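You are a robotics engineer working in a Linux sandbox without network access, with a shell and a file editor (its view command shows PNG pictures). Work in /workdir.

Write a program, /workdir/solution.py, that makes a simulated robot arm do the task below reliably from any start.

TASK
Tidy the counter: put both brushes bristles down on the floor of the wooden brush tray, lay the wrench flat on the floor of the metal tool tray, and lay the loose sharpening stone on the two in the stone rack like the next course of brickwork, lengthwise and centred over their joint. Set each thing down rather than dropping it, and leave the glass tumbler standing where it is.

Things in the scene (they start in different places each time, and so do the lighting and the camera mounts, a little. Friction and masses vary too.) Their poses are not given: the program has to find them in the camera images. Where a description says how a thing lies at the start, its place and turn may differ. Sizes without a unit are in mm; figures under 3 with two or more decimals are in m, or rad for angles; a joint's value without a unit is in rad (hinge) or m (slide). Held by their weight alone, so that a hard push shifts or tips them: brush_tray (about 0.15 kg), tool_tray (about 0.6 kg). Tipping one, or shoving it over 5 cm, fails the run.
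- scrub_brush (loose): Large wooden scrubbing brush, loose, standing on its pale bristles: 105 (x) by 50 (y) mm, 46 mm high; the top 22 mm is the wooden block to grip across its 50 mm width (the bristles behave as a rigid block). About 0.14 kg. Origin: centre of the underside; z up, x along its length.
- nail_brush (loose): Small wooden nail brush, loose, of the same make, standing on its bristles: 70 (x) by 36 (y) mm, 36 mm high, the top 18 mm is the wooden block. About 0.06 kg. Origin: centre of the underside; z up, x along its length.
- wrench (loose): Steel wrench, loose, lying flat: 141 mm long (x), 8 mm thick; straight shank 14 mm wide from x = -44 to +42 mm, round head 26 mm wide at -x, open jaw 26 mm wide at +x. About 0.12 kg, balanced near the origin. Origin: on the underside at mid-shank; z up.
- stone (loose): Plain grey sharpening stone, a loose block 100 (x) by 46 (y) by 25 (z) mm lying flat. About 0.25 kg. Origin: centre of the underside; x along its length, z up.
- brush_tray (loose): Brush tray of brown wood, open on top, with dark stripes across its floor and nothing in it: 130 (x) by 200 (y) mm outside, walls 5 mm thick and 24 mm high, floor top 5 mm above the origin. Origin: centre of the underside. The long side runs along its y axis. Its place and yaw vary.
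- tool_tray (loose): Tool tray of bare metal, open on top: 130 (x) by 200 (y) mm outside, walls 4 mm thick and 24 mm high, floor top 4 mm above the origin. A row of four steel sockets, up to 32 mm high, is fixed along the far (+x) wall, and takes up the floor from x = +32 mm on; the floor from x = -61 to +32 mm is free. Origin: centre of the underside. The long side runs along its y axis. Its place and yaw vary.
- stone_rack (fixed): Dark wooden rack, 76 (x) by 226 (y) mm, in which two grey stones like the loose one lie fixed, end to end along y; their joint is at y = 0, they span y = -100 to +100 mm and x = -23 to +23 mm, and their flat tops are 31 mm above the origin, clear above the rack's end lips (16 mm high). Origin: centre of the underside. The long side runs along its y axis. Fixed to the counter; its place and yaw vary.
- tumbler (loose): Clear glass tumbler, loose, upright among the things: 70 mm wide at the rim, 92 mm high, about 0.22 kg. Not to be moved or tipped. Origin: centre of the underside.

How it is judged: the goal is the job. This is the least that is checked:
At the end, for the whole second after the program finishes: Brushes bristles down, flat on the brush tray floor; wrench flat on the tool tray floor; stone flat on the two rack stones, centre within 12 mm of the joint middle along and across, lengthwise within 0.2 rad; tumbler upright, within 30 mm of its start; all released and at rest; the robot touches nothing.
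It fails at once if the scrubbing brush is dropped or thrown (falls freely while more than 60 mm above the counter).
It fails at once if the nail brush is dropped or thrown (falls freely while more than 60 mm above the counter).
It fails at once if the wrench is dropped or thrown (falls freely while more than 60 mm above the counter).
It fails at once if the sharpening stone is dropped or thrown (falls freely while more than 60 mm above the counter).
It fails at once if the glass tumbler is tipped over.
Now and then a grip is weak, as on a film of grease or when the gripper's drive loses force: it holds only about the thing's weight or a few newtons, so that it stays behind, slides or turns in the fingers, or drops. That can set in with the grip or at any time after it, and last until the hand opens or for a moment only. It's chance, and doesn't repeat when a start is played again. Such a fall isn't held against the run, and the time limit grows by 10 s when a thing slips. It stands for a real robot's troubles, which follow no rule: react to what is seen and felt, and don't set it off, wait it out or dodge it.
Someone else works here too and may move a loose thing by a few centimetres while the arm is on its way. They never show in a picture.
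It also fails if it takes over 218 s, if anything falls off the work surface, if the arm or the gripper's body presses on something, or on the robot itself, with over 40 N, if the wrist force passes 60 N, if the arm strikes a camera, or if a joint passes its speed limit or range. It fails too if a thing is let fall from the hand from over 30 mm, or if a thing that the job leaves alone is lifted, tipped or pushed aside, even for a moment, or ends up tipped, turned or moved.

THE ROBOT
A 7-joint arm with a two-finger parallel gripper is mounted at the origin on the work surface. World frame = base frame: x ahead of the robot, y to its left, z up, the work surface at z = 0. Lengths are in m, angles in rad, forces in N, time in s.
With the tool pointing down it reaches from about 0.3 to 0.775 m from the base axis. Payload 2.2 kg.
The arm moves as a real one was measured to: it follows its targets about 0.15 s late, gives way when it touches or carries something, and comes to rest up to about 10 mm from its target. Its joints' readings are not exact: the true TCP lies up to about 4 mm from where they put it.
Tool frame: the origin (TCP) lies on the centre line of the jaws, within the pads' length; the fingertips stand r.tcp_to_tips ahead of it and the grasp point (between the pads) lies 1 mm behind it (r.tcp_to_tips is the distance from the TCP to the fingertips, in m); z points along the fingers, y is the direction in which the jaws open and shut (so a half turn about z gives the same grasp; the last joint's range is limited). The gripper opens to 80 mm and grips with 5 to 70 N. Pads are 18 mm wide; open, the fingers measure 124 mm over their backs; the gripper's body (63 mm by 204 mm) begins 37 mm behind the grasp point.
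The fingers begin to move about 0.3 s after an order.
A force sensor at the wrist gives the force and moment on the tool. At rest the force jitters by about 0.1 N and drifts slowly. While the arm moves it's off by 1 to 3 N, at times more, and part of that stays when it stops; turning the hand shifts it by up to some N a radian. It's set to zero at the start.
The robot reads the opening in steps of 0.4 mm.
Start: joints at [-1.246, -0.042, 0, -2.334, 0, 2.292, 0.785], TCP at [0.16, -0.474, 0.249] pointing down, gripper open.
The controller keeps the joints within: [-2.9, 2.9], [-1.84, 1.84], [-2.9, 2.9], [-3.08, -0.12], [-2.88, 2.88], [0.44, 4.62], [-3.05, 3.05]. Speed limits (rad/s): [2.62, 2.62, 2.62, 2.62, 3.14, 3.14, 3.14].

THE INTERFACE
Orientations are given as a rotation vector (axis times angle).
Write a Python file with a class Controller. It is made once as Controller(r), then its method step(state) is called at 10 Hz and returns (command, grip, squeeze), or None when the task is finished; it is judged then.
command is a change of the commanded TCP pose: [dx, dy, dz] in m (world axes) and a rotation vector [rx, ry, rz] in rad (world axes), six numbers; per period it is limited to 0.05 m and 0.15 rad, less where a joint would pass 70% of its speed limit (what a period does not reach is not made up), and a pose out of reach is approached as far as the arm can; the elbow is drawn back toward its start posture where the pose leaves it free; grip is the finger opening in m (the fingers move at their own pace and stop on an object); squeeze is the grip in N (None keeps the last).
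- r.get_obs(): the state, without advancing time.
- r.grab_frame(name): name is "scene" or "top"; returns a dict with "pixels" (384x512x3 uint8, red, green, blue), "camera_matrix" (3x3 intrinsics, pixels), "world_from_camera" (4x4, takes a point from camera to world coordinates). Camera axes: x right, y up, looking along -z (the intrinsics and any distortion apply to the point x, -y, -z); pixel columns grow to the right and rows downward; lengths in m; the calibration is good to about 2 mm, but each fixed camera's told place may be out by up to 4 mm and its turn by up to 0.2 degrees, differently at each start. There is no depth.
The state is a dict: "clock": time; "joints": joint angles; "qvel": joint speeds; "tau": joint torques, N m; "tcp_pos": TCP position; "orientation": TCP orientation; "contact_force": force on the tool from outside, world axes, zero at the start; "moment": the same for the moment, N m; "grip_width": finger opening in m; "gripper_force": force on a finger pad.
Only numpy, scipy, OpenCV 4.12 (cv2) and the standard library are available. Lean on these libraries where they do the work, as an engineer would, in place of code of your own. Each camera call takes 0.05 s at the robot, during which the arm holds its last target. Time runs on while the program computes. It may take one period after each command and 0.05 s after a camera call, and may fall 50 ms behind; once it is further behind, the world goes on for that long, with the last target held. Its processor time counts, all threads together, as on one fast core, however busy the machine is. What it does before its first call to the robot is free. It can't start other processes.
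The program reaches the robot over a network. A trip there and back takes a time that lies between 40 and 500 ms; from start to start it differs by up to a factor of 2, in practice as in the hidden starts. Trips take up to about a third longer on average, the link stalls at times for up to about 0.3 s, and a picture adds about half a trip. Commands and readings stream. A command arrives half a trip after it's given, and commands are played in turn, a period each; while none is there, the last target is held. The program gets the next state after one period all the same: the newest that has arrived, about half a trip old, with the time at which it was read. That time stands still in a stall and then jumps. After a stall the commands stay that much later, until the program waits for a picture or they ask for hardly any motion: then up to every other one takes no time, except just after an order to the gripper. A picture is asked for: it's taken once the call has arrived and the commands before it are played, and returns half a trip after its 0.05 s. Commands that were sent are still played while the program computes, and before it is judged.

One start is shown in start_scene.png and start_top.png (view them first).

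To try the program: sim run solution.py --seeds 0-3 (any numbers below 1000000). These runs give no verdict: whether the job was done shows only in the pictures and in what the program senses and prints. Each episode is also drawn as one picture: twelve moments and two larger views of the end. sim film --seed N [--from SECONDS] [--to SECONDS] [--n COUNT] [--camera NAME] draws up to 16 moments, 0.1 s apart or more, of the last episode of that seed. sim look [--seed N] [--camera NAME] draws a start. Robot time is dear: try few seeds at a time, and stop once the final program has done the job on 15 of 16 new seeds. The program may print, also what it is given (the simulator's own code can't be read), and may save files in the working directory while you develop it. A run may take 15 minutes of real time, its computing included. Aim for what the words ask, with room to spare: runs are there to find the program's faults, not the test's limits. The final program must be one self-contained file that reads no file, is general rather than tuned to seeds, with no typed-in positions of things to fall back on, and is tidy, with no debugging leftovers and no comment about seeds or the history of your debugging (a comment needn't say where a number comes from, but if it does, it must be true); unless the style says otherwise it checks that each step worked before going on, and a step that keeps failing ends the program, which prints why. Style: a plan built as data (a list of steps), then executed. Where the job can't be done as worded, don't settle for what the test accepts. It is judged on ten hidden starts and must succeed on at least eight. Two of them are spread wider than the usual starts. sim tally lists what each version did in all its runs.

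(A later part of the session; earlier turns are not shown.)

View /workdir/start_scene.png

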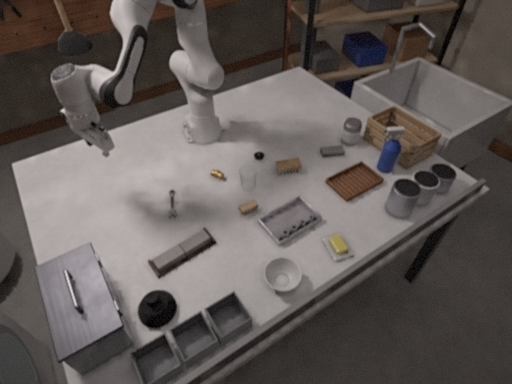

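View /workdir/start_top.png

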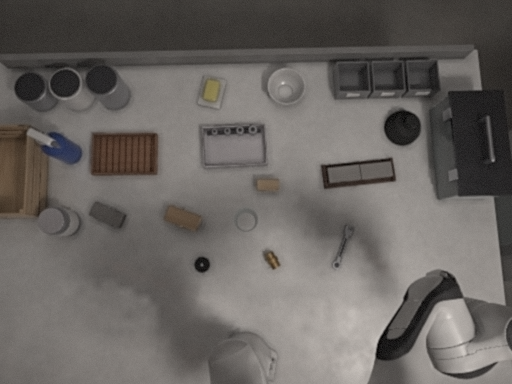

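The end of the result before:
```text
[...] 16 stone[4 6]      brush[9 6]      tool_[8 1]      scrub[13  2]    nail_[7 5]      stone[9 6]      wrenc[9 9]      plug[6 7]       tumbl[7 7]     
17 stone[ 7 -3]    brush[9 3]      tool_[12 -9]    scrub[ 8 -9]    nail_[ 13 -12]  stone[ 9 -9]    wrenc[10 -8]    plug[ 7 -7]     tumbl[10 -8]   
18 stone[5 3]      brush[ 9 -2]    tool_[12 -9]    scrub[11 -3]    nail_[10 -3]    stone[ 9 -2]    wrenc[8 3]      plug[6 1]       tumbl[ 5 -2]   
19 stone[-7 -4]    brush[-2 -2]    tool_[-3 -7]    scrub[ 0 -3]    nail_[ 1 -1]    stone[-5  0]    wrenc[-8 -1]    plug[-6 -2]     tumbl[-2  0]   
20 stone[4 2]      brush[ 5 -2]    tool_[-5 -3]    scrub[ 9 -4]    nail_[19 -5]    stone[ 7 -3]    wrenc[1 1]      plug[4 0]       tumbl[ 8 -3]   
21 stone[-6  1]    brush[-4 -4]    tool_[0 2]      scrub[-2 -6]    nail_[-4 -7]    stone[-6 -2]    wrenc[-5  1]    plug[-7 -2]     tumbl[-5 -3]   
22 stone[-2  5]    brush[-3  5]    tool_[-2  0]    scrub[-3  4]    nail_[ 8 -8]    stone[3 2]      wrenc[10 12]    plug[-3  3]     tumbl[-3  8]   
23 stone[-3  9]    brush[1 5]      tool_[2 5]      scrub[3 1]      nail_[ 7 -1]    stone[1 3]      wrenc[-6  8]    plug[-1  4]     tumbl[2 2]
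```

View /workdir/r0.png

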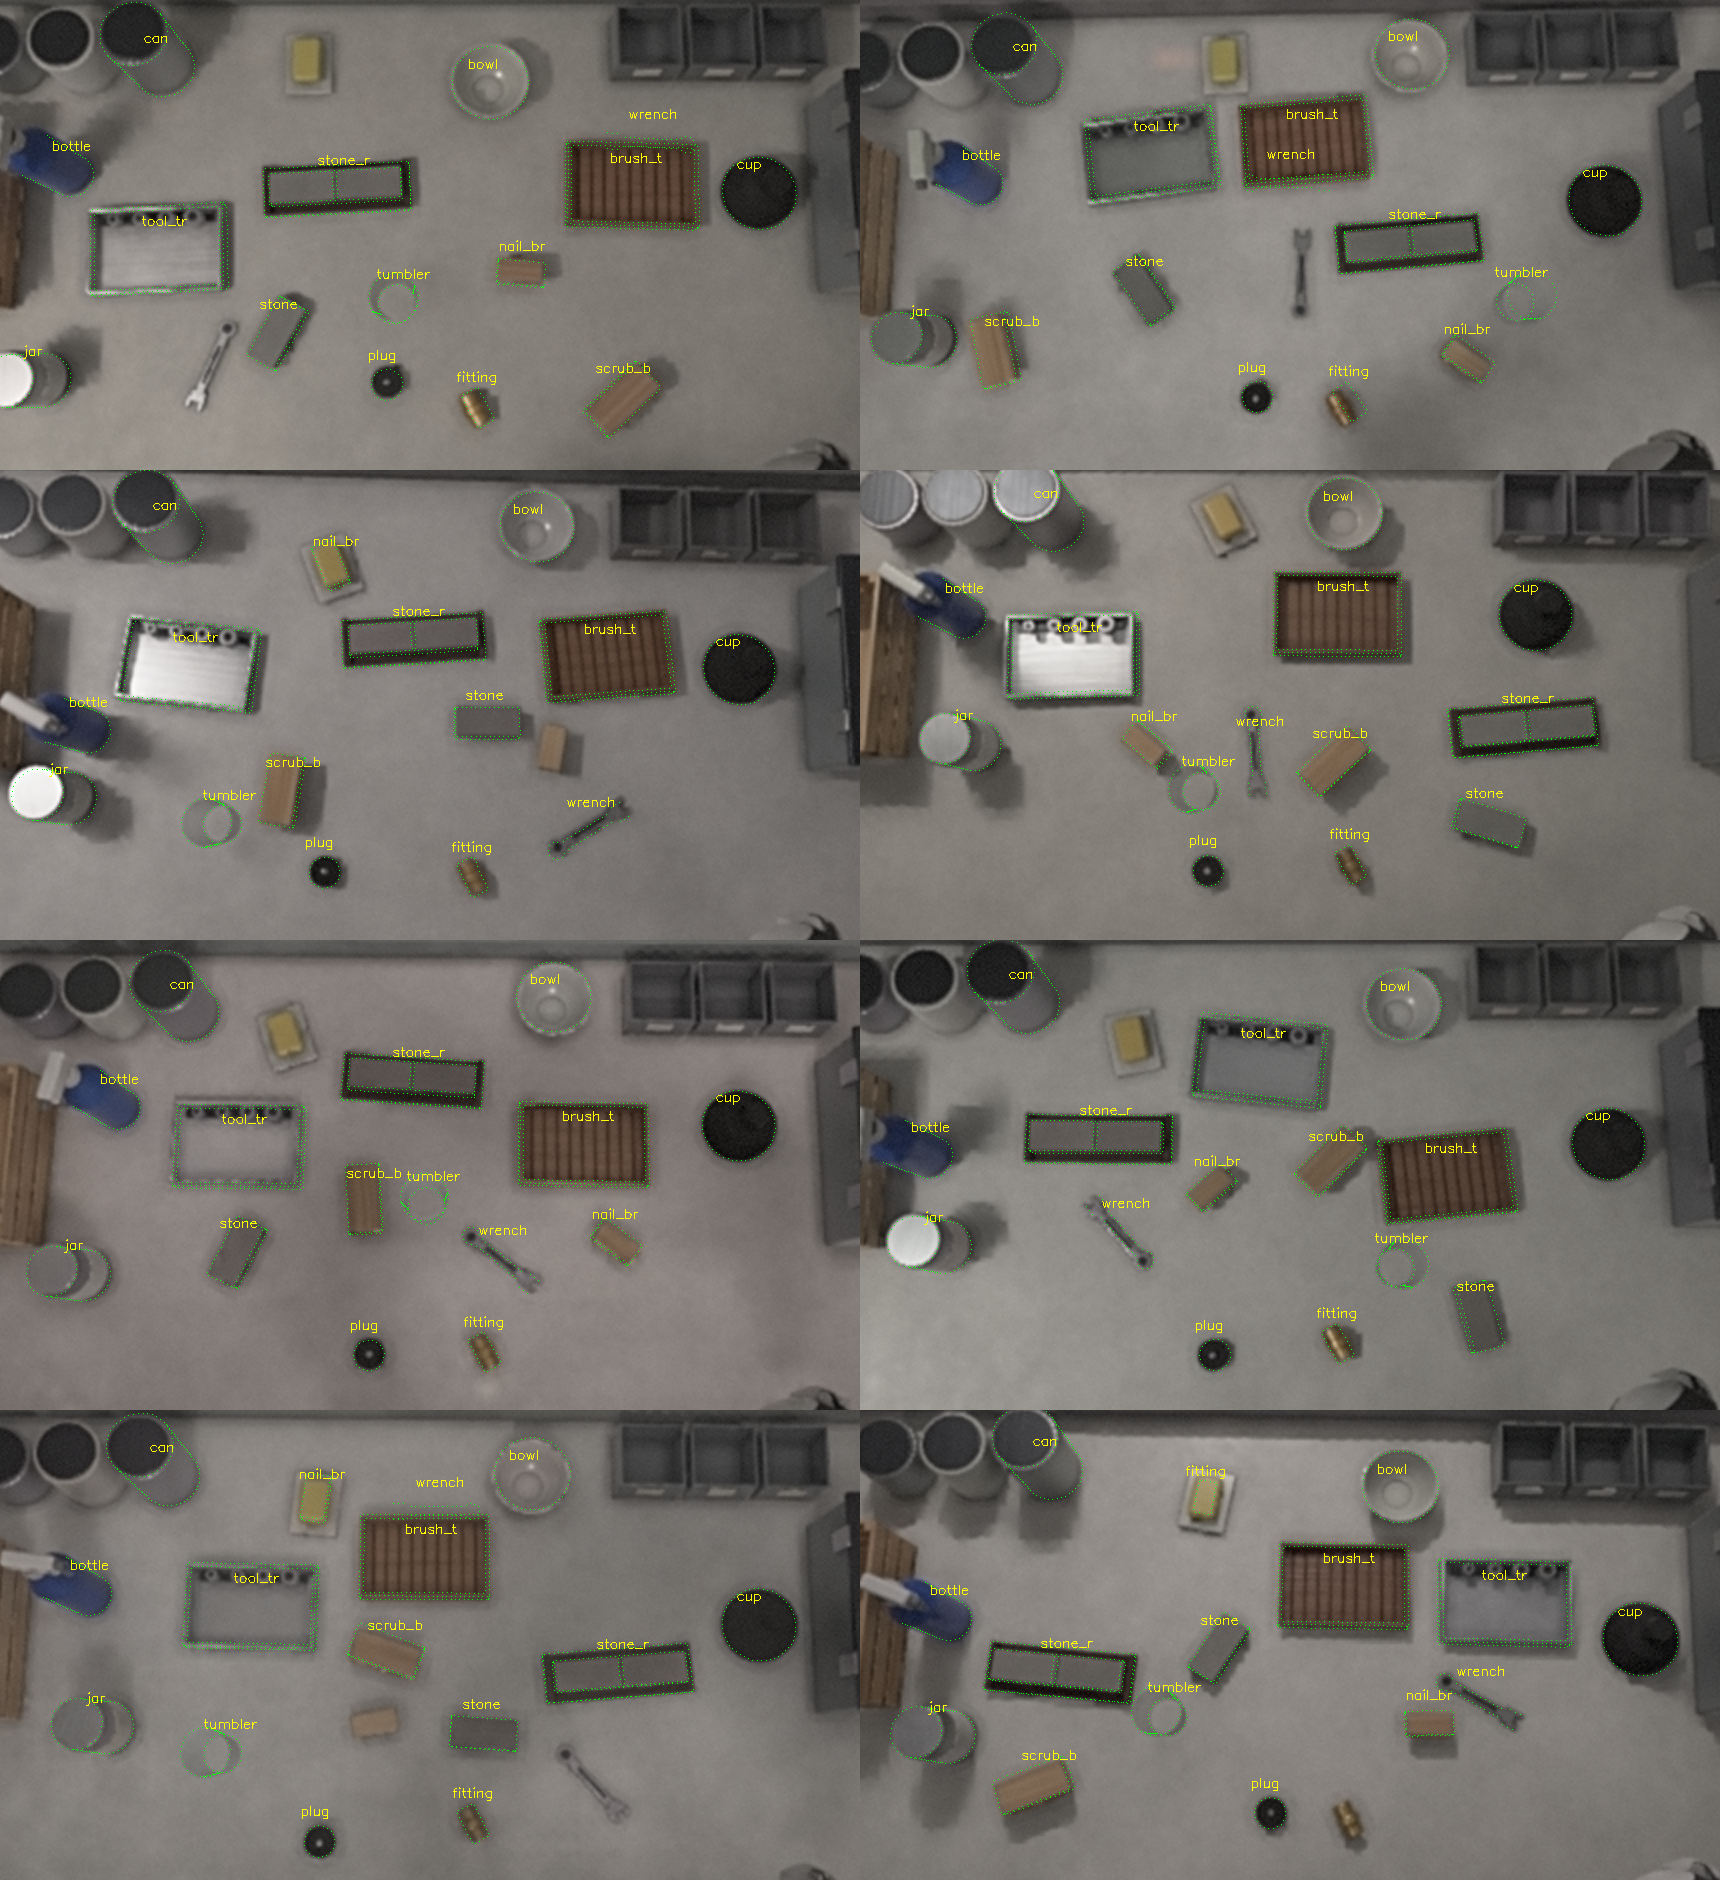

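```bash
cd /workdir; cat > dev/t2.py <<'E'
import sys,pickle,time; sys.path.insert(0,'dev')
from vis import *
D=pickle.load(open('det.pkl','rb'))
VV=[[View(d['top']),View(d['scene'])] for d in (pickle.load(open(f'data/s{s}.pkl','rb')) for s in range(24))]
def crop(v,p,a,z,hx,hy,res):
    X,Y=np.meshgrid(np.arange(-hx,hx,res),np.arange(hy,-hy,-res))
    uv=v.project(np.stack([X,Y,X*0+z],-1)@rot_z(a).T+p).astype('f4')/2-.25
    return np.clip(cv2.remap(v.rgb[...,::-1],uv[...,0],uv[...,1],cv2.INTER_CUBIC)*1.3,0,255).astype('u1')
rows=[]
for n,z,hx,hy,res in [('scrub_brush',.046,.075,.05,.00067),('wrench',.006,.09,.04,.0008),('tool_tray',.024,.09,.12,.0008)]:
  for c in (0,1):
    r=[]
    for s in (2,3,4,5,7,9,11,17):
        sc,p,a,_=D[s][n]; im=crop(VV[s][c],p,a,z,hx,hy,res)[:,:223].copy()
        for q in np.vstack(frame(*KINDS[n].size[:2],z)): im[int((hy-q[1])/res),int((q[0]+hx)/res)]=(0,255,0)
        r.append(im)
    rows.append(np.hstack(r))
cv2.imwrite('z.png',np.vstack(rows))
for n,z in [('scrub_brush',.046),('brush_tray',.005),('stone',.025),('tool_tray',.004),('fitting',.02),('tumbler',0),('wrench',.008)]:
  for c in (0,1):
    L=[]
    for s in range(24):
        sc,p,a,_=D[s][n];k=KINDS[n]
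        uv=(VV[s][c].project(patch(k.size[0]*.5,k.size[1]*.4,z)@rot_z(a).T+p)/2+.25).astype(int)
        L.append([m[uv[:,1],uv[:,0]].mean() for m in VV[s][c].raw])
    print(n,c,np.round(np.percentile(L,[0,15,50,85,100],axis=0).T,2).tolist())
for s in (2,6,13):
    sc,p,a,_=D[s]['nail_brush']
    for c in (0,1):
        uv=(VV[s][c].project(p+[0,0,.033])/2).astype(int);print(p,[m[uv[1],uv[0]] for m in VV[s][c].raw])
E
python3 dev/t2.py
```

View /workdir/z.png

```text
scrub_brush 0 [[-0.29, -0.25, -0.21, -0.16, -0.13], [0.1, 0.13, 0.14, 0.16, 0.18], [0.11, 0.14, 0.16, 0.18, 0.19]]
scrub_brush 1 [[-0.32, -0.25, -0.19, -0.14, -0.08], [0.1, 0.12, 0.15, 0.16, 0.19], [0.13, 0.14, 0.16, 0.2, 0.21]]
brush_tray 0 [[-0.56, -0.47, -0.42, -0.31, -0.27], [0.12, 0.16, 0.19, 0.21, 0.23], [0.08, 0.1, 0.12, 0.14, 0.16]]
brush_tray 1 [[-0.59, -0.52, -0.46, -0.38, -0.32], [0.13, 0.18, 0.21, 0.26, 0.28], [0.09, 0.12, 0.14, 0.2, 0.23]]
stone 0 [[-0.48, -0.38, -0.32, -0.24, -0.2], [-0.04, -0.01, 0.01, 0.02, 0.03], [-0.02, -0.01, 0.0, 0.01, 0.02]]
stone 1 [[-0.47, -0.36, -0.29, -0.19, -0.05], [-0.03, -0.01, 0.01, 0.03, 0.03], [-0.02, -0.01, 0.0, 0.01, 0.03]]
tool_tray 0 [[-0.22, -0.11, -0.03, 0.29, 0.43], [-0.04, -0.02, -0.01, 0.0, 0.01], [-0.04, -0.04, -0.02, -0.01, -0.0]]
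tool_tray 1 [[-0.5, -0.3, -0.12, 0.16, 0.33], [-0.04, -0.03, -0.01, -0.0, 0.01], [-0.05, -0.04, -0.03, -0.02, -0.0]]
fitting 0 [[-0.51, -0.43, -0.33, -0.03, 0.01], [0.0, 0.06, 0.13, 0.14, 0.16], [0.0, 0.2, 0.25, 0.35, 0.4]]
fitting 1 [[-0.66, -0.48, -0.2, -0.03, 0.02], [0.01, 0.06, 0.12, 0.16, 0.21], [-0.0, 0.21, 0.28, 0.4, 0.46]]
tumbler 0 [[-0.08, -0.05, -0.01, 0.02, 0.08], [-0.01, -0.0, -0.0, -0.0, 0.0], [-0.0, -0.0, -0.0, -0.0, 0.0]]
tumbler 1 [[-0.09, -0.04, -0.01, 0.02, 0.04], [-0.02, -0.01, -0.01, -0.0, 0.0], [-0.01, -0.01, -0.0, -0.0, 0.01]]
wrench 0 [[-0.6, -0.43, -0.32, -0.13, 0.06], [-0.03, -0.02, -0.0, 0.01, 0.13], [-0.04, -0.03, -0.01, 0.0, 0.08]]
wrench 1 [[-0.77, -0.5, -0.32, -0.17, 0.03], [-0.11, -0.01, 0.01, 0.01, 0.21], [-0.04, -0.02, -0.01, 0.01, 0.13]]
[0.76673333 0.1398     0.        ] [np.float32(-0.123553276), np.float32(0.09418766), np.float32(0.40332013)]
[0.76673333 0.1398     0.        ] [np.float32(-0.12439728), np.float32(0.092264906), np.float32(0.40885356)]
[0.77673333 0.15666667 0.        ] [np.float32(-0.07112455), np.float32(0.066084206), np.float32(0.36156178)]
[0.77673333 0.15666667 0.        ] [np.float32(-0.07059479), np.float32(0.06831604), np.float32(0.41952944)]
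[0.46153333 0.07873333 0.        ] [np.float32(-0.15306139), np.float32(0.11219296), np.float32(0.14845367)]
[0.46153333 0.07873333 0.        ] [np.float32(-0.1379118), np.float32(0.1305526), np.float32(0.18598302)]
```

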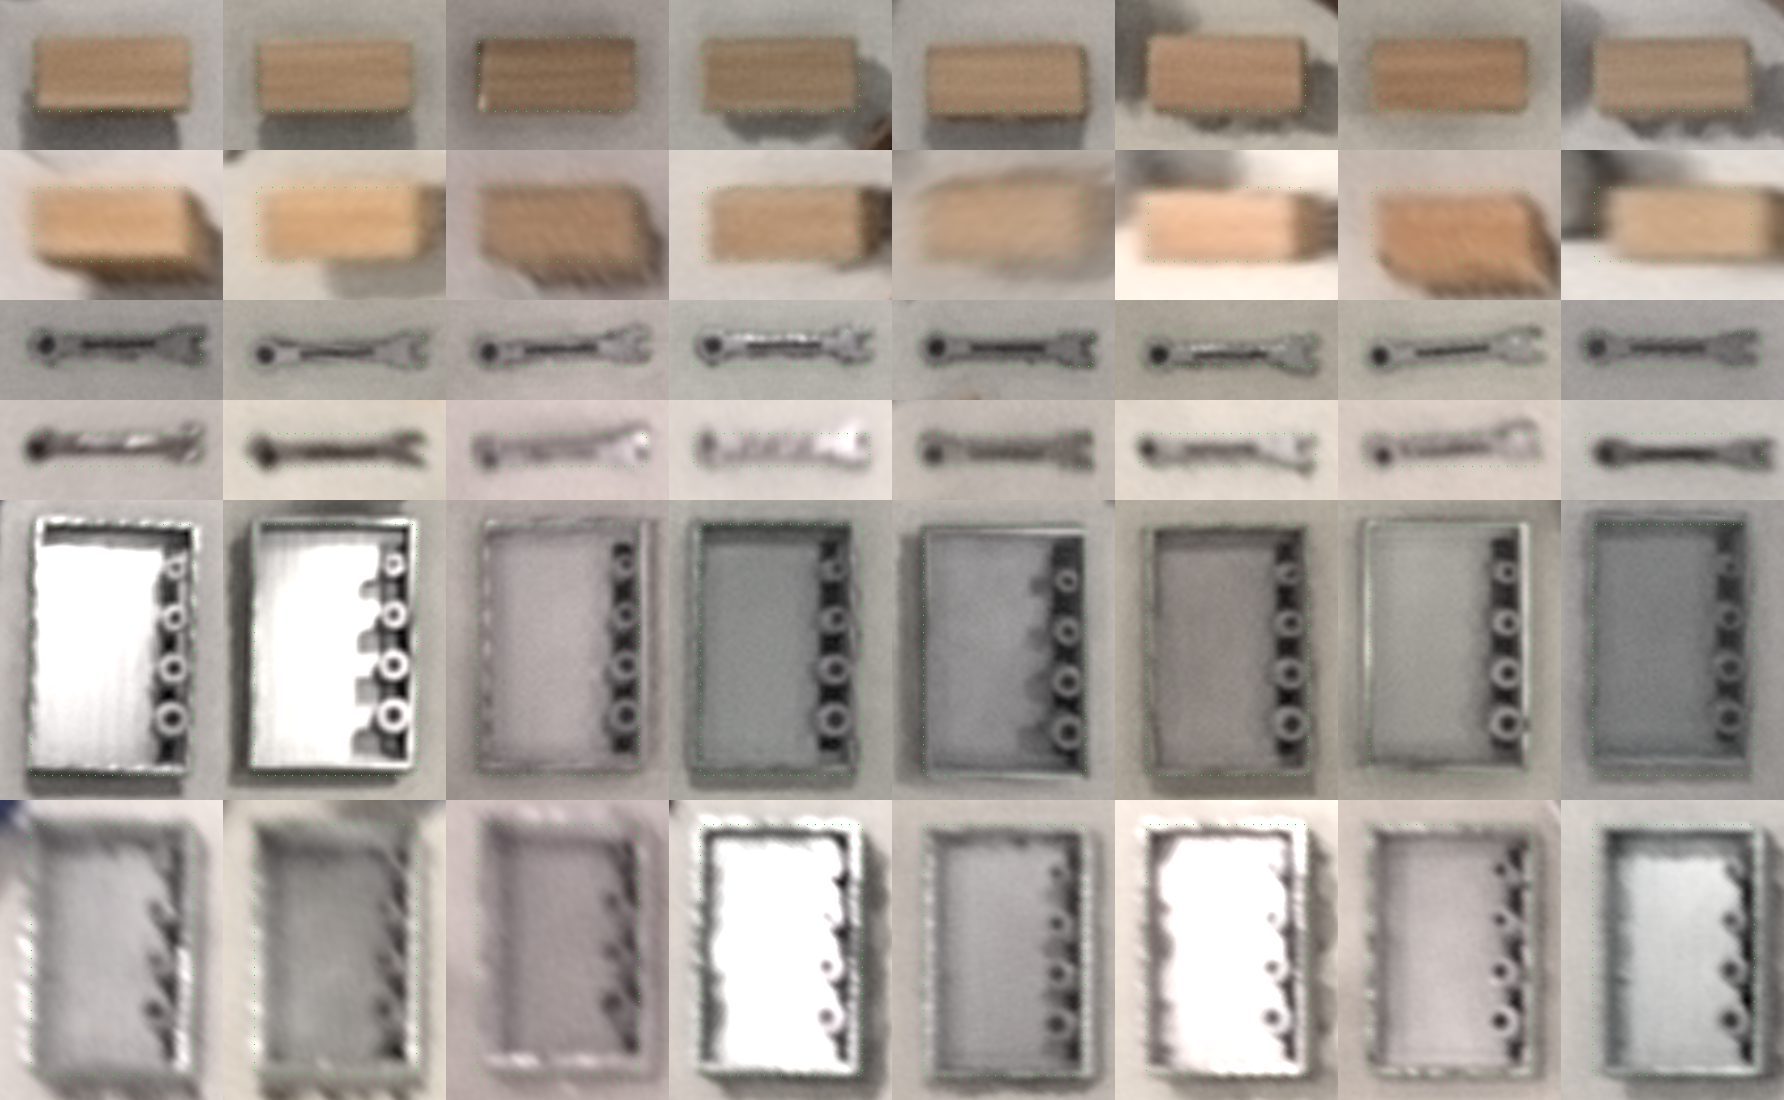

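```bash
cd /workdir; cat > dev/exp.py <<'E'
import numpy as np, pickle
from scipy.spatial.transform import Rotation as Rot
class Controller:
    def __init__(s,r):
        s.r=r; s.g=s.run(); s.log=[]; s.grip=.08; s.p=None
    def step(s,st):
        s.st=st
        if s.p is None: s.p=st['tcp_pos'].copy(); s.R=Rot.from_rotvec(st['orientation'])
        c=next(s.g,None)
        if c is None:
            pickle.dump(s.log,open('/workdir/exp.pkl','wb')); return None
        s.p=s.p+c[:3]; s.R=Rot.from_rotvec(c[3:])*s.R
        s.log.append((s.tag,st,s.p.copy(),s.R.as_rotvec()))
        return c,s.grip,40
    def mv(s,p,yaw,T,wait=15,tag=''):
        s.tag=tag
        R=Rot.from_euler('z',yaw)*Rot.from_euler('x',np.pi)
        d=np.r_[np.array(p)-s.p,(R*s.R.inv()).as_rotvec()]
        t=np.linspace(0,1,int(T*10)+1)
        for k in np.diff(3*t*t-2*t**3): yield d*k
        for _ in range(wait): yield np.zeros(6)
    def run(s):
        yield from s.mv([.55,.05,.2],0,3,tag='far')
        yield from s.mv([.55,.05,.1],0,1,tag='down')
        for i in range(2):
            s.tag='corr'; e=np.array([.55,.05,.1])-s.st['tcp_pos']
            yield np.r_[e,0,0,0]
            for _ in range(10): yield np.zeros(6)
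        yield from s.mv([.3,-.3,.15],-1.5,2.5,tag='back')
        s.grip=.03
        yield from s.mv([.3,-.3,.035],-1.5,1.5,tag='down')
        s.tag='touch';f0=s.st['contact_force'][2]
        for _ in range(40):
            if s.st['contact_force'][2]-f0>6: break
            yield np.array([0,0,-.0015,0,0,0])
        s.grip=0
        for _ in range(12): yield np.zeros(6)
        s.tag='up'
        for _ in range(15): yield np.array([0,0,.0015,0,0,0])
E
sim run dev/exp.py --seeds 3; python3 - <<'E'
import pickle,numpy as np
from scipy.spatial.transform import Rotation as Rot
np.set_printoptions(precision=1,suppress=True,linewidth=200)
for i,(t,st,p,R) in enumerate(pickle.load(open('/workdir/exp.pkl','rb'))):
    if i%2==0 or t in('touch','up','corr'): print(i,t,round(st['clock'],2),st['tcp_pos']*1e3,'err',(st['tcp_pos']-p)*1e3,'rot',(Rot.from_rotvec(st['orientation'])*Rot.from_rotvec(R).inv()).as_rotvec()*1e3,'F',st['contact_force'],round(st['grip_width']*1e3,1),round(st['gripper_force'],1),round(abs(st['qvel']).max(),3))
E
```

```text
seed 3: ran (21.78 s)
  peaks (forces smoothed over 0.04 s; joint_speed as a share of its limit): {'wrist_N': 16.28, 'joint_speed': 0.19}
seed 3 drawn, picture: /workdir/pics/film_25_3.png
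1 run
0 far 0.0 [ 159.2 -472.7  248.3] err [-1.3 -1.7  0.2] rot [ 0.   0.  -4.1] F [0. 0. 0.] 80.5 0.0 0.002
2 far 0.0 [ 159.2 -472.7  248.3] err [-10.9 -14.6   1.4] rot [  0.    0.1 -34.9] F [0. 0. 0.] 80.5 0.0 0.002
4 far 0.18 [ 159.2 -472.7  248.3] err [-29.  -38.7   3.6] rot [  0.1   0.2 -92.3] F [ 0.1 -0.3 -0. ] 80.5 0.0 0.003
6 far 0.39 [ 159.2 -472.7  248.3] err [-53.9 -72.1   6.6] rot [   0.3    0.3 -171.8] F [-0.1 -0.1  0. ] 80.5 0.0 0.008
8 far 0.59 [ 163.9 -468.4  245.6] err [ -79.6 -108.6    7.7] rot [   5.8    3.6 -257.2] F [-0.9  0.5  0.1] 80.1 0.0 0.066
10 far 0.78 [ 178.7 -453.8  240.9] err [ -99.6 -140.4    7.3] rot [  16.1   11.7 -329.1] F [-1.  -0.4 -1.8] 80.1 0.0 0.196
12 far 0.97 [ 197.4 -429.5  239.4] err [-118.4 -166.2   10.5] rot [  20.3   21.  -392.3] F [-0.1  0.1 -0.9] 80.1 0.0 0.265
14 far 1.19 [ 226.  -390.2  236.5] err [-128.6 -178.8   12.4] rot [  22.6   33.2 -425.5] F [ 0.1 -1.3 -1. ] 80.1 0.0 0.323
16 far 1.39 [ 259.3 -345.7  232.7] err [-134.2 -186.3   13.3] rot [  19.9   36.3 -446.1] F [-1.6 -0.4  1.2] 80.1 0.0 0.389
18 far 1.57 [ 290.1 -303.   229.2] err [-140.8 -193.8   14.5] rot [  15.8   36.1 -463.6] F [-0.4 -2.   0.4] 80.1 0.0 0.452
20 far 1.79 [ 331.7 -244.8  224.9] err [-133.9 -181.9   14.4] rot [   9.7   32.6 -432.5] F [ 0.9 -1.5  0.5] 80.1 0.0 0.502
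22 far 1.99 [ 367.1 -191.4  223.3] err [-129.  -169.3   16.6] rot [  -1.4   24.8 -405.4] F [-0.   1.2  0.1] 80.1 0.0 0.491
24 far 2.19 [ 399.4 -138.5  221.8] err [-121.7 -149.7   18.2] rot [ -12.9   10.6 -363.7] F [-1.   1.  -1.4] 80.1 0.0 0.443
26 far 2.38 [431.4 -92.7 219.2] err [-107.7 -128.    17.8] rot [  -2.     0.9 -320.2] F [-0.6  0.9  0.8] 80.1 0.0 0.386
28 far 2.55 [460.3 -53.9 215.5] err [ -88.4 -102.2   15.4] rot [   4.4   -0.3 -258.6] F [-1.9 -0.4  0.6] 80.1 0.0 0.449
30 far 2.77 [492.6 -12.5 210.9] err [-57.4 -62.5  10.9] rot [   6.7   -2.6 -159.9] F [-0.  -0.4 -0.8] 80.1 0.0 0.429
32 far 2.98 [519.3  20.9 206.5] err [-30.7 -29.1   6.5] rot [ 10.6  -9.7 -77.3] F [-0.3  0.4 -0.7] 80.1 0.0 0.346
34 far 3.18 [536.9  42.1 203.2] err [-13.1  -7.9   3.2] rot [ 15.5 -16.5 -24.9] F [-0.6  0.6 -0.7] 80.1 0.0 0.232
36 far 3.37 [545.6  49.8 200.8] err [-4.4 -0.2  0.8] rot [ 17.2 -18.9  -5.7] F [-0.7 -0.1 -0.6] 80.1 0.0 0.172
38 far 3.59 [547.6  49.2 200. ] err [-2.4 -0.8  0. ] rot [ 13.3 -17.4  -6. ] F [-0.6 -0.1 -0. ] 80.1 0.0 0.139
40 far 3.77 [547.9  48.8 199.6] err [-2.1 -1.2 -0.4] rot [  9.3 -17.3  -5.9] F [-0.5  0.1 -0.2] 80.1 0.0 0.129
42 far 3.99 [548.2  48.5 199.3] err [-1.8 -1.5 -0.7] rot [  4.7 -17.3  -5.4] F [-0.5 -0.  -0.4] 80.1 0.0 0.121
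44 far 4.18 [548.5  48.  199. ] err [-1.5 -2.  -1. ] rot [  1.  -17.3  -5.3] F [-0.6  0.3 -0.5] 80.1 0.0 0.114
46 down 4.39 [548.8  47.7 198.7] err [-1.2 -2.3  9.1] rot [ -2.8 -17.5  -5.1] F [-0.7 -0.1  0.1] 80.1 0.0 0.103
48 down 4.59 [549.   47.3 198.5] err [-1.  -2.7 33.7] rot [ -6.2 -17.5  -5. ] F [-0.5 -0.   0. ] 80.1 0.0 0.093
50 down 4.77 [549.2  47.  198.3] err [-0.8 -3.  63.1] rot [ -9.  -17.6  -4.8] F [-0.8  0.1 -0.2] 80.1 0.0 0.09
52 down 4.97 [549.2  46.8 198. ] err [-0.8 -3.2 87.6] rot [-11.5 -17.2  -5.2] F [-0.9  0.1  0. ] 80.1 0.0 0.09
54 down 5.12 [547.5  46.7 192.4] err [-2.5 -3.3 92.4] rot [-12.8  -6.9  -4.9] F [ 0.2 -0.4  0.6] 80.1 0.0 0.128
56 down 5.37 [543.3  47.3 161.6] err [-6.7 -2.7 61.6] rot [-6.4 20.2 -5.4] F [0.7 0.2 0.7] 80.1 0.0 0.316
58 down 5.58 [543.4  48.1 128. ] err [-6.6 -1.9 28. ] rot [ 3.8 24.7 -7.8] F [-0.2 -0.1 -0.6] 80.1 0.0 0.297
60 down 5.79 [543.5  48.5 105.5] err [-6.5 -1.5  5.5] rot [ 8.1 23.9 -8.9] F [-0.9 -0.  -1.4] 80.1 0.0 0.168
62 down 5.97 [543.9  48.5 100.2] err [-6.1 -1.5  0.2] rot [ 6.7 20.6 -8.5] F [-0.5  0.1 -0.1] 80.1 0.0 0.054
64 down 6.19 [544.7  48.4 100.5] err [-5.3 -1.6  0.5] rot [ 3.4 18.3 -7.3] F [-0.3  0.1  0.1] 80.1 0.0 0.045
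66 down 6.38 [544.8  48.1 100.3] err [-5.2 -1.9  0.3] rot [ 0.4 18.  -6.7] F [-0.5  0.1 -0.1] 80.1 0.0 0.041
68 down 6.57 [544.9  47.8 100.2] err [-5.1 -2.2  0.2] rot [-2.2 17.6 -6.1] F [-0.6  0.3  0.1] 80.1 0.0 0.04
70 corr 6.75 [544.9  47.6 100.2] err [-10.1  -4.8   0.3] rot [-4.7 17.3 -5.5] F [-0.4  0.4 -0.1] 80.1 0.0 0.036
71 corr 6.87 [545.   47.5 100.1] err [-10.1  -4.9   0.3] rot [-6.1 17.1 -5.1] F [-0.6  0.2 -0.2] 80.1 0.0 0.036
72 corr 6.97 [545.   47.4 100.1] err [-10.   -5.    0.2] rot [-7.3 17.  -4.8] F [-0.4  0.2 -0. ] 80.1 0.0 0.033
73 corr 7.07 [545.1  47.2 100. ] err [-10.   -5.2   0.2] rot [-8.5 16.8 -4.6] F [-0.8 -0.1  0.1] 80.1 0.0 0.035
74 corr 7.17 [545.1  47.2 100. ] err [-10.   -5.2   0.2] rot [-9.4 16.7 -4.6] F [-0.7 -0.1 -0.2] 80.1 0.0 0.032
75 corr 7.28 [545.1  47.1 100. ] err [-10.   -5.2   0.1] rot [-9.9 16.7 -5.5] F [-0.5 -0.2 -0. ] 80.1 0.0 0.031
76 corr 7.32 [545.1  47.2 100. ] err [-10.   -5.2   0.1] rot [-9.9 16.6 -5.8] F [-0.8  0.1 -0.3] 80.1 0.0 0.031
77 corr 7.47 [546.9  48.1 101.2] err [-8.2 -4.3  1.4] rot [-9.9 13.  -6. ] F [-0.2  0.3 -0.1] 80.1 0.0 0.058
78 corr 7.56 [548.8  49.3 102.7] err [-6.3 -3.1  2.8] rot [-9.4  9.1 -5.5] F [-0.  -0.1 -0.2] 80.1 0.0 0.045
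79 corr 7.62 [549.3  49.8 103.1] err [-5.7 -2.6  3.2] rot [-9.3  7.9 -5.6] F [-0.2  0.1 -0.3] 80.1 0.0 0.038
80 corr 7.77 [549.3  49.6 102.9] err [-5.8 -2.8  3. ] rot [-9.8  8.3 -7.1] F [-0.5 -0.1 -0.1] 80.1 0.0 0.027
81 corr 7.85 [549.3  49.4 102.7] err [-6.5 -3.7  5.6] rot [-10.    8.5  -7.8] F [-0.5 -0.3 -0.3] 80.1 0.0 0.026
82 corr 7.93 [549.2  49.3 102.7] err [-6.6 -3.8  5.6] rot [-10.    8.7  -8.1] F [-0.5 -0.2 -0.1] 80.1 0.0 0.022
83 corr 8.09 [549.2  49.4 102.6] err [-6.6 -3.7  5.5] rot [-10.    8.8  -8.3] F [-0.6 -0.1 -0. ] 80.1 0.0 0.023
84 corr 8.19 [549.2  49.4 102.6] err [-6.6 -3.6  5.5] rot [-9.9  8.9 -8.3] F [-0.6 -0.4 -0.3] 80.1 0.0 0.02
85 corr 8.29 [549.2  49.4 102.6] err [-6.6 -3.6  5.5] rot [-9.9  9.  -8.3] F [-0.6 -0.  -0.4] 80.1 0.0 0.02
86 corr 8.39 [549.2  49.4 102.5] err [-6.6 -3.6  5.4] rot [-9.9  9.1 -8.3] F [-0.6 -0.3 -0.1] 80.1 0.0 0.019
87 corr 8.46 [549.2  49.4 102.5] err [-6.6 -3.7  5.4] rot [-9.9  9.1 -8.3] F [-0.8 -0.2 -0.1] 80.1 0.0 0.019
88 corr 8.58 [548.9  49.6 101.7] err [-6.9 -3.4  4.6] rot [-10.   10.5  -8.3] F [-0.4 -0.  -0. ] 80.1 0.0 0.028
89 corr 8.68 [548.8  50.  100.5] err [-7.  -3.   3.4] rot [-10.1  12.3  -8.2] F [-0.6  0.3 -0.2] 80.1 0.0 0.025
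90 corr 8.79 [549.   50.1  99.9] err [-6.8 -2.9  2.7] rot [-10.2  13.   -8.2] F [-0.5  0.2 -0.3] 80.1 0.0 0.019
91 corr 8.88 [549.2  50.   99.9] err [-6.6 -3.   2.8] rot [-10.2  12.8  -8.3] F [-0.8 -0.3 -0.3] 80.1 0.0 0.015
92 back 8.96 [549.4  50.  100. ] err [-5.2 -1.4  2.6] rot [-10.1  12.5  -1.3] F [-0.5  0.  -0.2] 80.1 0.0 0.014
94 back 9.19 [549.4  50.   99.9] err [ 3.8 11.   0.7] rot [-9.6 12.8 51.3] F [-0.7 -0.1 -0.2] 80.1 0.0 0.014
96 back 9.36 [549.4  50.   99.9] err [20.2 33.7 -2.7] rot [ -9.   13.4 147.6] F [-0.6 -0.  -0.1] 80.1 0.0 0.013
98 back 9.57 [549.4  50.   99.9] err [42.5 64.5 -7.3] rot [ -8.1  14.  278.5] F [-0.7  0.2  0. ] 80.1 0.0 0.015
100 back 9.76 [549.5  47.   99.8] err [ 69.3  98.3 -12.9] rot [ -6.5  15.  425.7] F [-0.2  0.7  0.6] 80.1 0.0 0.071
102 back 9.98 [543.1  29.9  95. ] err [ 92.3 121.7 -23.8] rot [ -3.   26.8 551.7] F [-0.1 -0.7 -2.3] 80.1 0.0 0.183
104 back 10.16 [529.9   7.7  95.3] err [109.7 141.8 -29.8] rot [ -2.1  32.6 651.4] F [-0.5  0.3 -1.8] 80.1 0.0 0.341
106 back 10.32 [511.2 -19.7 100.4] err [121.2 156.  -31. ] rot [ -0.1  35.2 723.3] F [-1.4 -1.7 -0.6] 80.1 0.0 0.417
108 back 10.58 [474.9 -69.9 108.2] err [113.1 144.8 -29. ] rot [  2.5  37.2 688.9] F [ 0.3  0.1 -1.2] 80.1 0.0 0.404
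110 back 10.79 [ 442.7 -113.4  114.7] err [105.6 135.3 -27.6] rot [  5.4  36.8 652.5] F [-1.9  1.1 -1.4] 80.1 0.0 0.362
112 back 10.99 [ 411.2 -155.1  121.6] err [ 93.7 120.7 -24.8] rot [ 11.3  32.1 584.7] F [ 0.6 -0.4 -0.4] 80.1 0.0 0.339
114 back 11.18 [ 383.8 -191.7  127.7] err [ 79.1 101.9 -21.4] rot [ 15.5  22.4 494.6] F [-0.2  0.9 -1.3] 80.1 0.0 0.354
116 back 11.36 [ 358.8 -225.8  133.2] err [ 58.8  74.2 -16.8] rot [ 14.   12.5 369.1] F [-0.2  0.4  1. ] 80.1 0.0 0.362
118 back 11.56 [ 335.8 -257.5  138.3] err [ 35.8  42.5 -11.7] rot [  7.7   4.2 228.7] F [-0.8  0.5  0.4] 80.1 0.0 0.315
120 back 11.78 [ 315.8 -284.1  142. ] err [15.8 15.9 -8. ] rot [  2.3  -2.7 105.1] F [-1.5 -0.6 -1.1] 80.1 0.0 0.271
122 back 11.96 [ 305.1 -296.7  143.7] err [ 5.1  3.3 -6.3] rot [ 0.3 -6.6 41.5] F [ 0.   0.4 -1.3] 80.1 0.0 0.159
124 back 12.18 [ 300.8 -301.6  144.6] err [ 0.8 -1.6 -5.4] rot [-0.8 -8.5 10.9] F [ 0.  -0.3  0.1] 80.1 0.0 0.09
126 back 12.38 [ 302.1 -300.3  144.7] err [ 2.1 -0.3 -5.3] rot [-1.1 -8.4  8.3] F [-0.1 -0.  -0.2] 80.1 0.0 0.106
128 back 12.57 [ 301.9 -300.6  144.7] err [ 1.9 -0.6 -5.3] rot [-1.4 -8.2  7.1] F [-0.  -0.3 -0.1] 80.1 0.0 0.106
130 back 12.78 [ 301.8 -300.7  144.8] err [ 1.8 -0.7 -5.2] rot [-1.7 -8.   7. ] F [ 0.  -0.3 -0.5] 80.1 0.0 0.095
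132 down 12.94 [ 301.8 -300.7  144.8] err [ 1.8 -0.7 -3.7] rot [-1.9 -7.9  7.2] F [ 0.3 -0.  -0.2] 80.1 0.0 0.09
134 down 13.19 [ 301.8 -300.7  144.8] err [ 1.8 -0.7  6.8] rot [-2.2 -7.7  7.1] F [-0.1 -0.3 -0.3] 80.1 0.0 0.08
136 down 13.38 [ 301.8 -300.8  144.9] err [ 1.8 -0.8 24.7] rot [-2.5 -7.6  7.2] F [ 0.  -0.3 -0.2] 80.1 0.0 0.077
138 down 13.59 [ 301.8 -300.8  144.9] err [ 1.8 -0.8 46.6] rot [-2.7 -7.5  7.2] F [ 0.1 -0.2 -0.5] 80.1 0.0 0.069
140 down 13.72 [ 301.7 -300.8  144.9] err [ 1.7 -0.8 69.4] rot [-2.8 -7.3  7.2] F [-0.1  0.1 -0.2] 80.1 0.0 0.063
142 down 13.99 [ 297.6 -297.2  137.6] err [-2.4  2.8 82.4] rot [8.1 7.  7.4] F [-1.  -0.1  0.5] 63.5 0.0 0.157
144 down 14.18 [ 295.7 -296.3  120.3] err [-4.3  3.7 79.8] rot [ 9.2 18.6  8.2] F [-0.3 -0.1 -0.1] 44.2 0.0 0.331
146 down 14.38 [ 295.1 -295.1   97.6] err [-4.9  4.9 62.6] rot [ 8.1 22.6 -0.1] F [0.3 0.5 0.3] 30.6 0.0 0.365
148 down 14.59 [ 294.1 -293.9   73.3] err [-5.9  6.1 38.3] rot [ 7.  22.6 -5.2] F [ 0.1 -0.7 -0.2] 29.9 0.0 0.333
150 down 14.79 [ 294.3 -294.4   54.8] err [-5.7  5.6 19.8] rot [ 6.5 22.5 -5.7] F [-0.2  0.  -0.3] 29.9 0.0 0.284
152 down 14.96 [ 294.8 -295.    43.2] err [-5.2  5.   8.2] rot [ 6.5 22.9 -5.5] F [ 0.   0.5 -0.6] 29.9 0.0 0.187
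154 down 15.17 [ 295.8 -296.    37.4] err [-4.2  4.   2.4] rot [ 6.4 22.2 -5.8] F [0.2 0.1 0.1] 29.9 0.0 0.034
156 down 15.37 [ 296.4 -296.6   37.6] err [-3.6  3.4  2.6] rot [ 6.5 20.4 -6.6] F [ 0.2 -0.2  0.1] 29.9 0.0 0.021
158 down 15.58 [ 296.5 -296.5   37.6] err [-3.5  3.5  2.6] rot [ 7.4 19.5 -7.1] F [-0.   0.2 -0.1] 29.9 0.0 0.021
160 down 15.77 [ 296.5 -296.4   37.5] err [-3.5  3.6  2.5] rot [ 8.1 18.9 -7.7] F [ 0.3 -0.  -0.2] 29.9 0.0 0.017
162 touch 15.99 [ 296.6 -296.3   37.5] err [-3.4  3.7  4. ] rot [ 9.  18.2 -8.2] F [ 0.1 -0.2 -0.4] 29.9 0.0 0.016
163 touch 16.08 [ 296.6 -296.3   37.5] err [-3.4  3.7  5.5] rot [ 9.3 18.  -8.5] F [ 0.1 -0.  -0.4] 29.9 0.0 0.017
164 touch 16.19 [ 296.6 -296.3   37.5] err [-3.4  3.7  7. ] rot [ 9.7 17.6 -8.7] F [ 0.1 -0.2 -0.1] 29.9 0.0 0.016
165 touch 16.28 [ 296.6 -296.3   37.5] err [-3.4  3.7  8.5] rot [10.  17.3 -9. ] F [ 0.3 -0.3 -0.1] 29.9 0.0 0.018
166 touch 16.39 [ 296.7 -296.2   37.5] err [-3.3  3.8 10. ] rot [10.3 17.  -9.2] F [-0.  -0.4 -0. ] 29.9 0.0 0.015
167 touch 16.48 [ 296.7 -296.2   37.4] err [-3.3  3.8 11.4] rot [10.5 16.7 -9.4] F [ 0.3 -0.2 -0. ] 29.9 0.0 0.018
168 touch 16.59 [ 296.7 -296.2   37.4] err [-3.3  3.8 12.9] rot [10.8 16.4 -9.6] F [-0.1 -0.1  0. ] 29.9 0.0 0.017
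169 touch 16.68 [ 296.7 -296.2   37.4] err [-3.3  3.8 14.4] rot [11.1 16.  -9.8] F [ 0.2 -0.4 -0.1] 29.9 0.0 0.017
170 touch 16.78 [ 296.7 -296.1   37. ] err [-3.3  3.9 15.5] rot [ 11.4  15.7 -10. ] F [ 0.3 -0.1 -0.2] 29.9 0.0 0.026
171 touch 16.88 [ 296.4 -295.9   35.8] err [-3.6  4.1 15.8] rot [ 11.5  15.7 -10.2] F [-0.1  0.1 -0.6] 29.9 0.0 0.044
172 touch 16.98 [ 296.2 -295.6   34.3] err [-3.8  4.4 15.8] rot [ 11.6  15.7 -10.3] F [0.1 0.2 0.7] 29.9 0.5 0.056
173 touch 17.07 [ 296.4 -295.8   33.6] err [-3.6  4.2 16.6] rot [ 10.3  14.2 -10.4] F [-1.4  1.2  4.7] 29.9 2.4 0.017
174 touch 17.19 [ 296.4 -295.8   33.6] err [-3.6  4.2 18.1] rot [ 10.6  13.7 -10.7] F [-1.3  1.4  5.2] 29.9 2.5 0.02
175 touch 17.27 [ 296.4 -295.8   33.5] err [-3.6  4.2 18. ] rot [ 10.7  13.3 -11. ] F [-1.7  1.5  5.8] 29.9 3.2 0.018
176 touch 17.39 [ 296.6 -296.    33.2] err [-3.4  4.  17.7] rot [  9.7  11.8 -11.3] F [-2.   1.6  7.9] 29.9 4.1 0.029
177 touch 17.48 [ 296.8 -296.2   33.1] err [-3.2  3.8 17.6] rot [  8.8  10.5 -11.4] F [-2.3  1.8  9.5] 29.9 4.8 0.029
178 touch 17.57 [ 296.9 -296.4   32.9] err [-3.1  3.6 17.4] rot [  7.9   9.3 -11.6] F [-2.8  2.3 10.9] 29.9 5.5 0.025
179 touch 17.65 [ 297.1 -296.5   32.7] err [-2.9  3.5 17.2] rot [  7.2   8.4 -11.6] F [-2.5  2.3 12. ] 29.9 6.1 0.028
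180 touch 17.77 [ 297.3 -296.7   32.6] err [-2.7  3.3 17.1] rot [  6.    7.  -11.2] F [-2.8  2.9 14.1] 29.9 7.1 0.028
181 touch 17.89 [ 297.5 -296.9   32.4] err [-2.5  3.1 16.9] rot [  4.6   5.5 -10.5] F [-3.5  3.  15.6] 29.9 7.9 0.019
182 touch 17.96 [ 297.6 -297.1   32.4] err [-2.4  2.9 16.9] rot [  4.1   5.  -10.1] F [-3.4  2.9 15.7] 29.9 7.8 0.011
183 touch 18.09 [ 297.6 -297.1   32.3] err [-2.4  2.9 16.8] rot [ 3.9  4.7 -9.3] F [-1.9  3.5 14.7] 29.9 7.4 0.012
184 touch 18.19 [ 298.7 -296.3   31. ] err [-1.3  3.7 15.5] rot [ 3.9  3.9 -6.2] F [ 1.9 -1.4  0.9] 23.1 0.0 0.134
185 touch 18.27 [ 296.7 -294.7   26.1] err [-3.3  5.3 10.6] rot [ 9.7 10.8 -6.3] F [ 0.4  1.2 -0.8] 15.9 0.0 0.202
186 touch 18.38 [ 295.2 -294.7   19.6] err [-4.8  5.3  4.1] rot [12.4 15.8 -6.7] F [-0.2 -0.2 -0.3] 4.2 0.0 0.129
187 up 18.48 [ 295.6 -295.7   17.8] err [-4.4  4.3  0.8] rot [12.2 16.3 -6.4] F [-0.1  0.  -0.7] 0.8 0.0 0.041
188 up 18.58 [ 296.5 -296.6   18. ] err [-3.5  3.4 -0.5] rot [10.9 15.2 -5.8] F [ 0.4 -0.4 -0.5] 0.4 0.0 0.013
189 up 18.69 [ 296.8 -296.8   18.1] err [-3.2  3.2 -1.9] rot [10.4 14.9 -5. ] F [-0.   0.1 -0.3] 0.4 0.0 0.009
190 up 18.78 [ 296.8 -296.8   18.1] err [-3.2  3.2 -3.4] rot [10.4 14.9 -4.4] F [ 0.2 -0.1 -0.4] 0.4 0.0 0.01
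191 up 18.89 [ 296.7 -296.8   18.1] err [-3.3  3.2 -4.9] rot [10.4 15.  -3.8] F [ 0.2 -0.  -0.3] 0.4 0.0 0.009
192 up 18.99 [ 296.7 -296.8   18.1] err [-3.3  3.2 -6.4] rot [10.4 15.  -3.3] F [ 0.3 -0.1 -0.1] 0.4 0.0 0.009
193 up 19.04 [ 296.7 -296.8   18.1] err [-3.3  3.2 -7.9] rot [10.4 15.  -3.1] F [-0.  -0.1 -0.1] 0.4 0.0 0.008
194 up 19.19 [ 296.8 -296.9   18.1] err [-3.2  3.1 -9.4] rot [10.2 14.9 -2.3] F [-0.1 -0.  -0.4] 0.4 0.0 0.006
195 up 19.29 [ 297.1 -297.3   18.3] err [ -2.9   2.7 -10.7] rot [ 9.6 14.4 -1.7] F [ 0.1 -0.4 -0.4] 0.4 0.0 0.006
196 up 19.39 [ 297.4 -297.7   18.5] err [ -2.6   2.3 -12. ] rot [ 8.9 13.8 -1.1] F [ 0.2 -0.3 -0.3] 0.4 0.0 0.01
197 up 19.48 [ 297.8 -298.    18.7] err [ -2.2   2.  -13.3] rot [ 8.2 13.2 -0.7] F [ 0.2 -0.3 -0.3] 0.4 0.0 0.009
198 up 19.55 [ 298.  -298.3   18.9] err [ -2.    1.7 -14.6] rot [ 7.8 12.9 -0.3] F [ 0.6 -0.1 -0.3] 0.4 0.0 0.009
199 up 19.68 [ 298.5 -298.8   19.5] err [ -1.5   1.2 -15.5] rot [ 6.5 11.7  0.5] F [0.1 0.2 0.1] 0.4 0.0 0.019
200 up 19.79 [ 299.1 -299.5   20.7] err [ -0.9   0.5 -15.8] rot [4.4 9.6 1. ] F [ 0.7 -0.8 -0. ] 0.4 0.0 0.032
201 up 19.89 [ 299.9 -300.2   22.2] err [ -0.1  -0.2 -15.8] rot [2.  7.1 1.5] F [ 0.  -0.3  0.1] 0.4 0.0 0.034
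```

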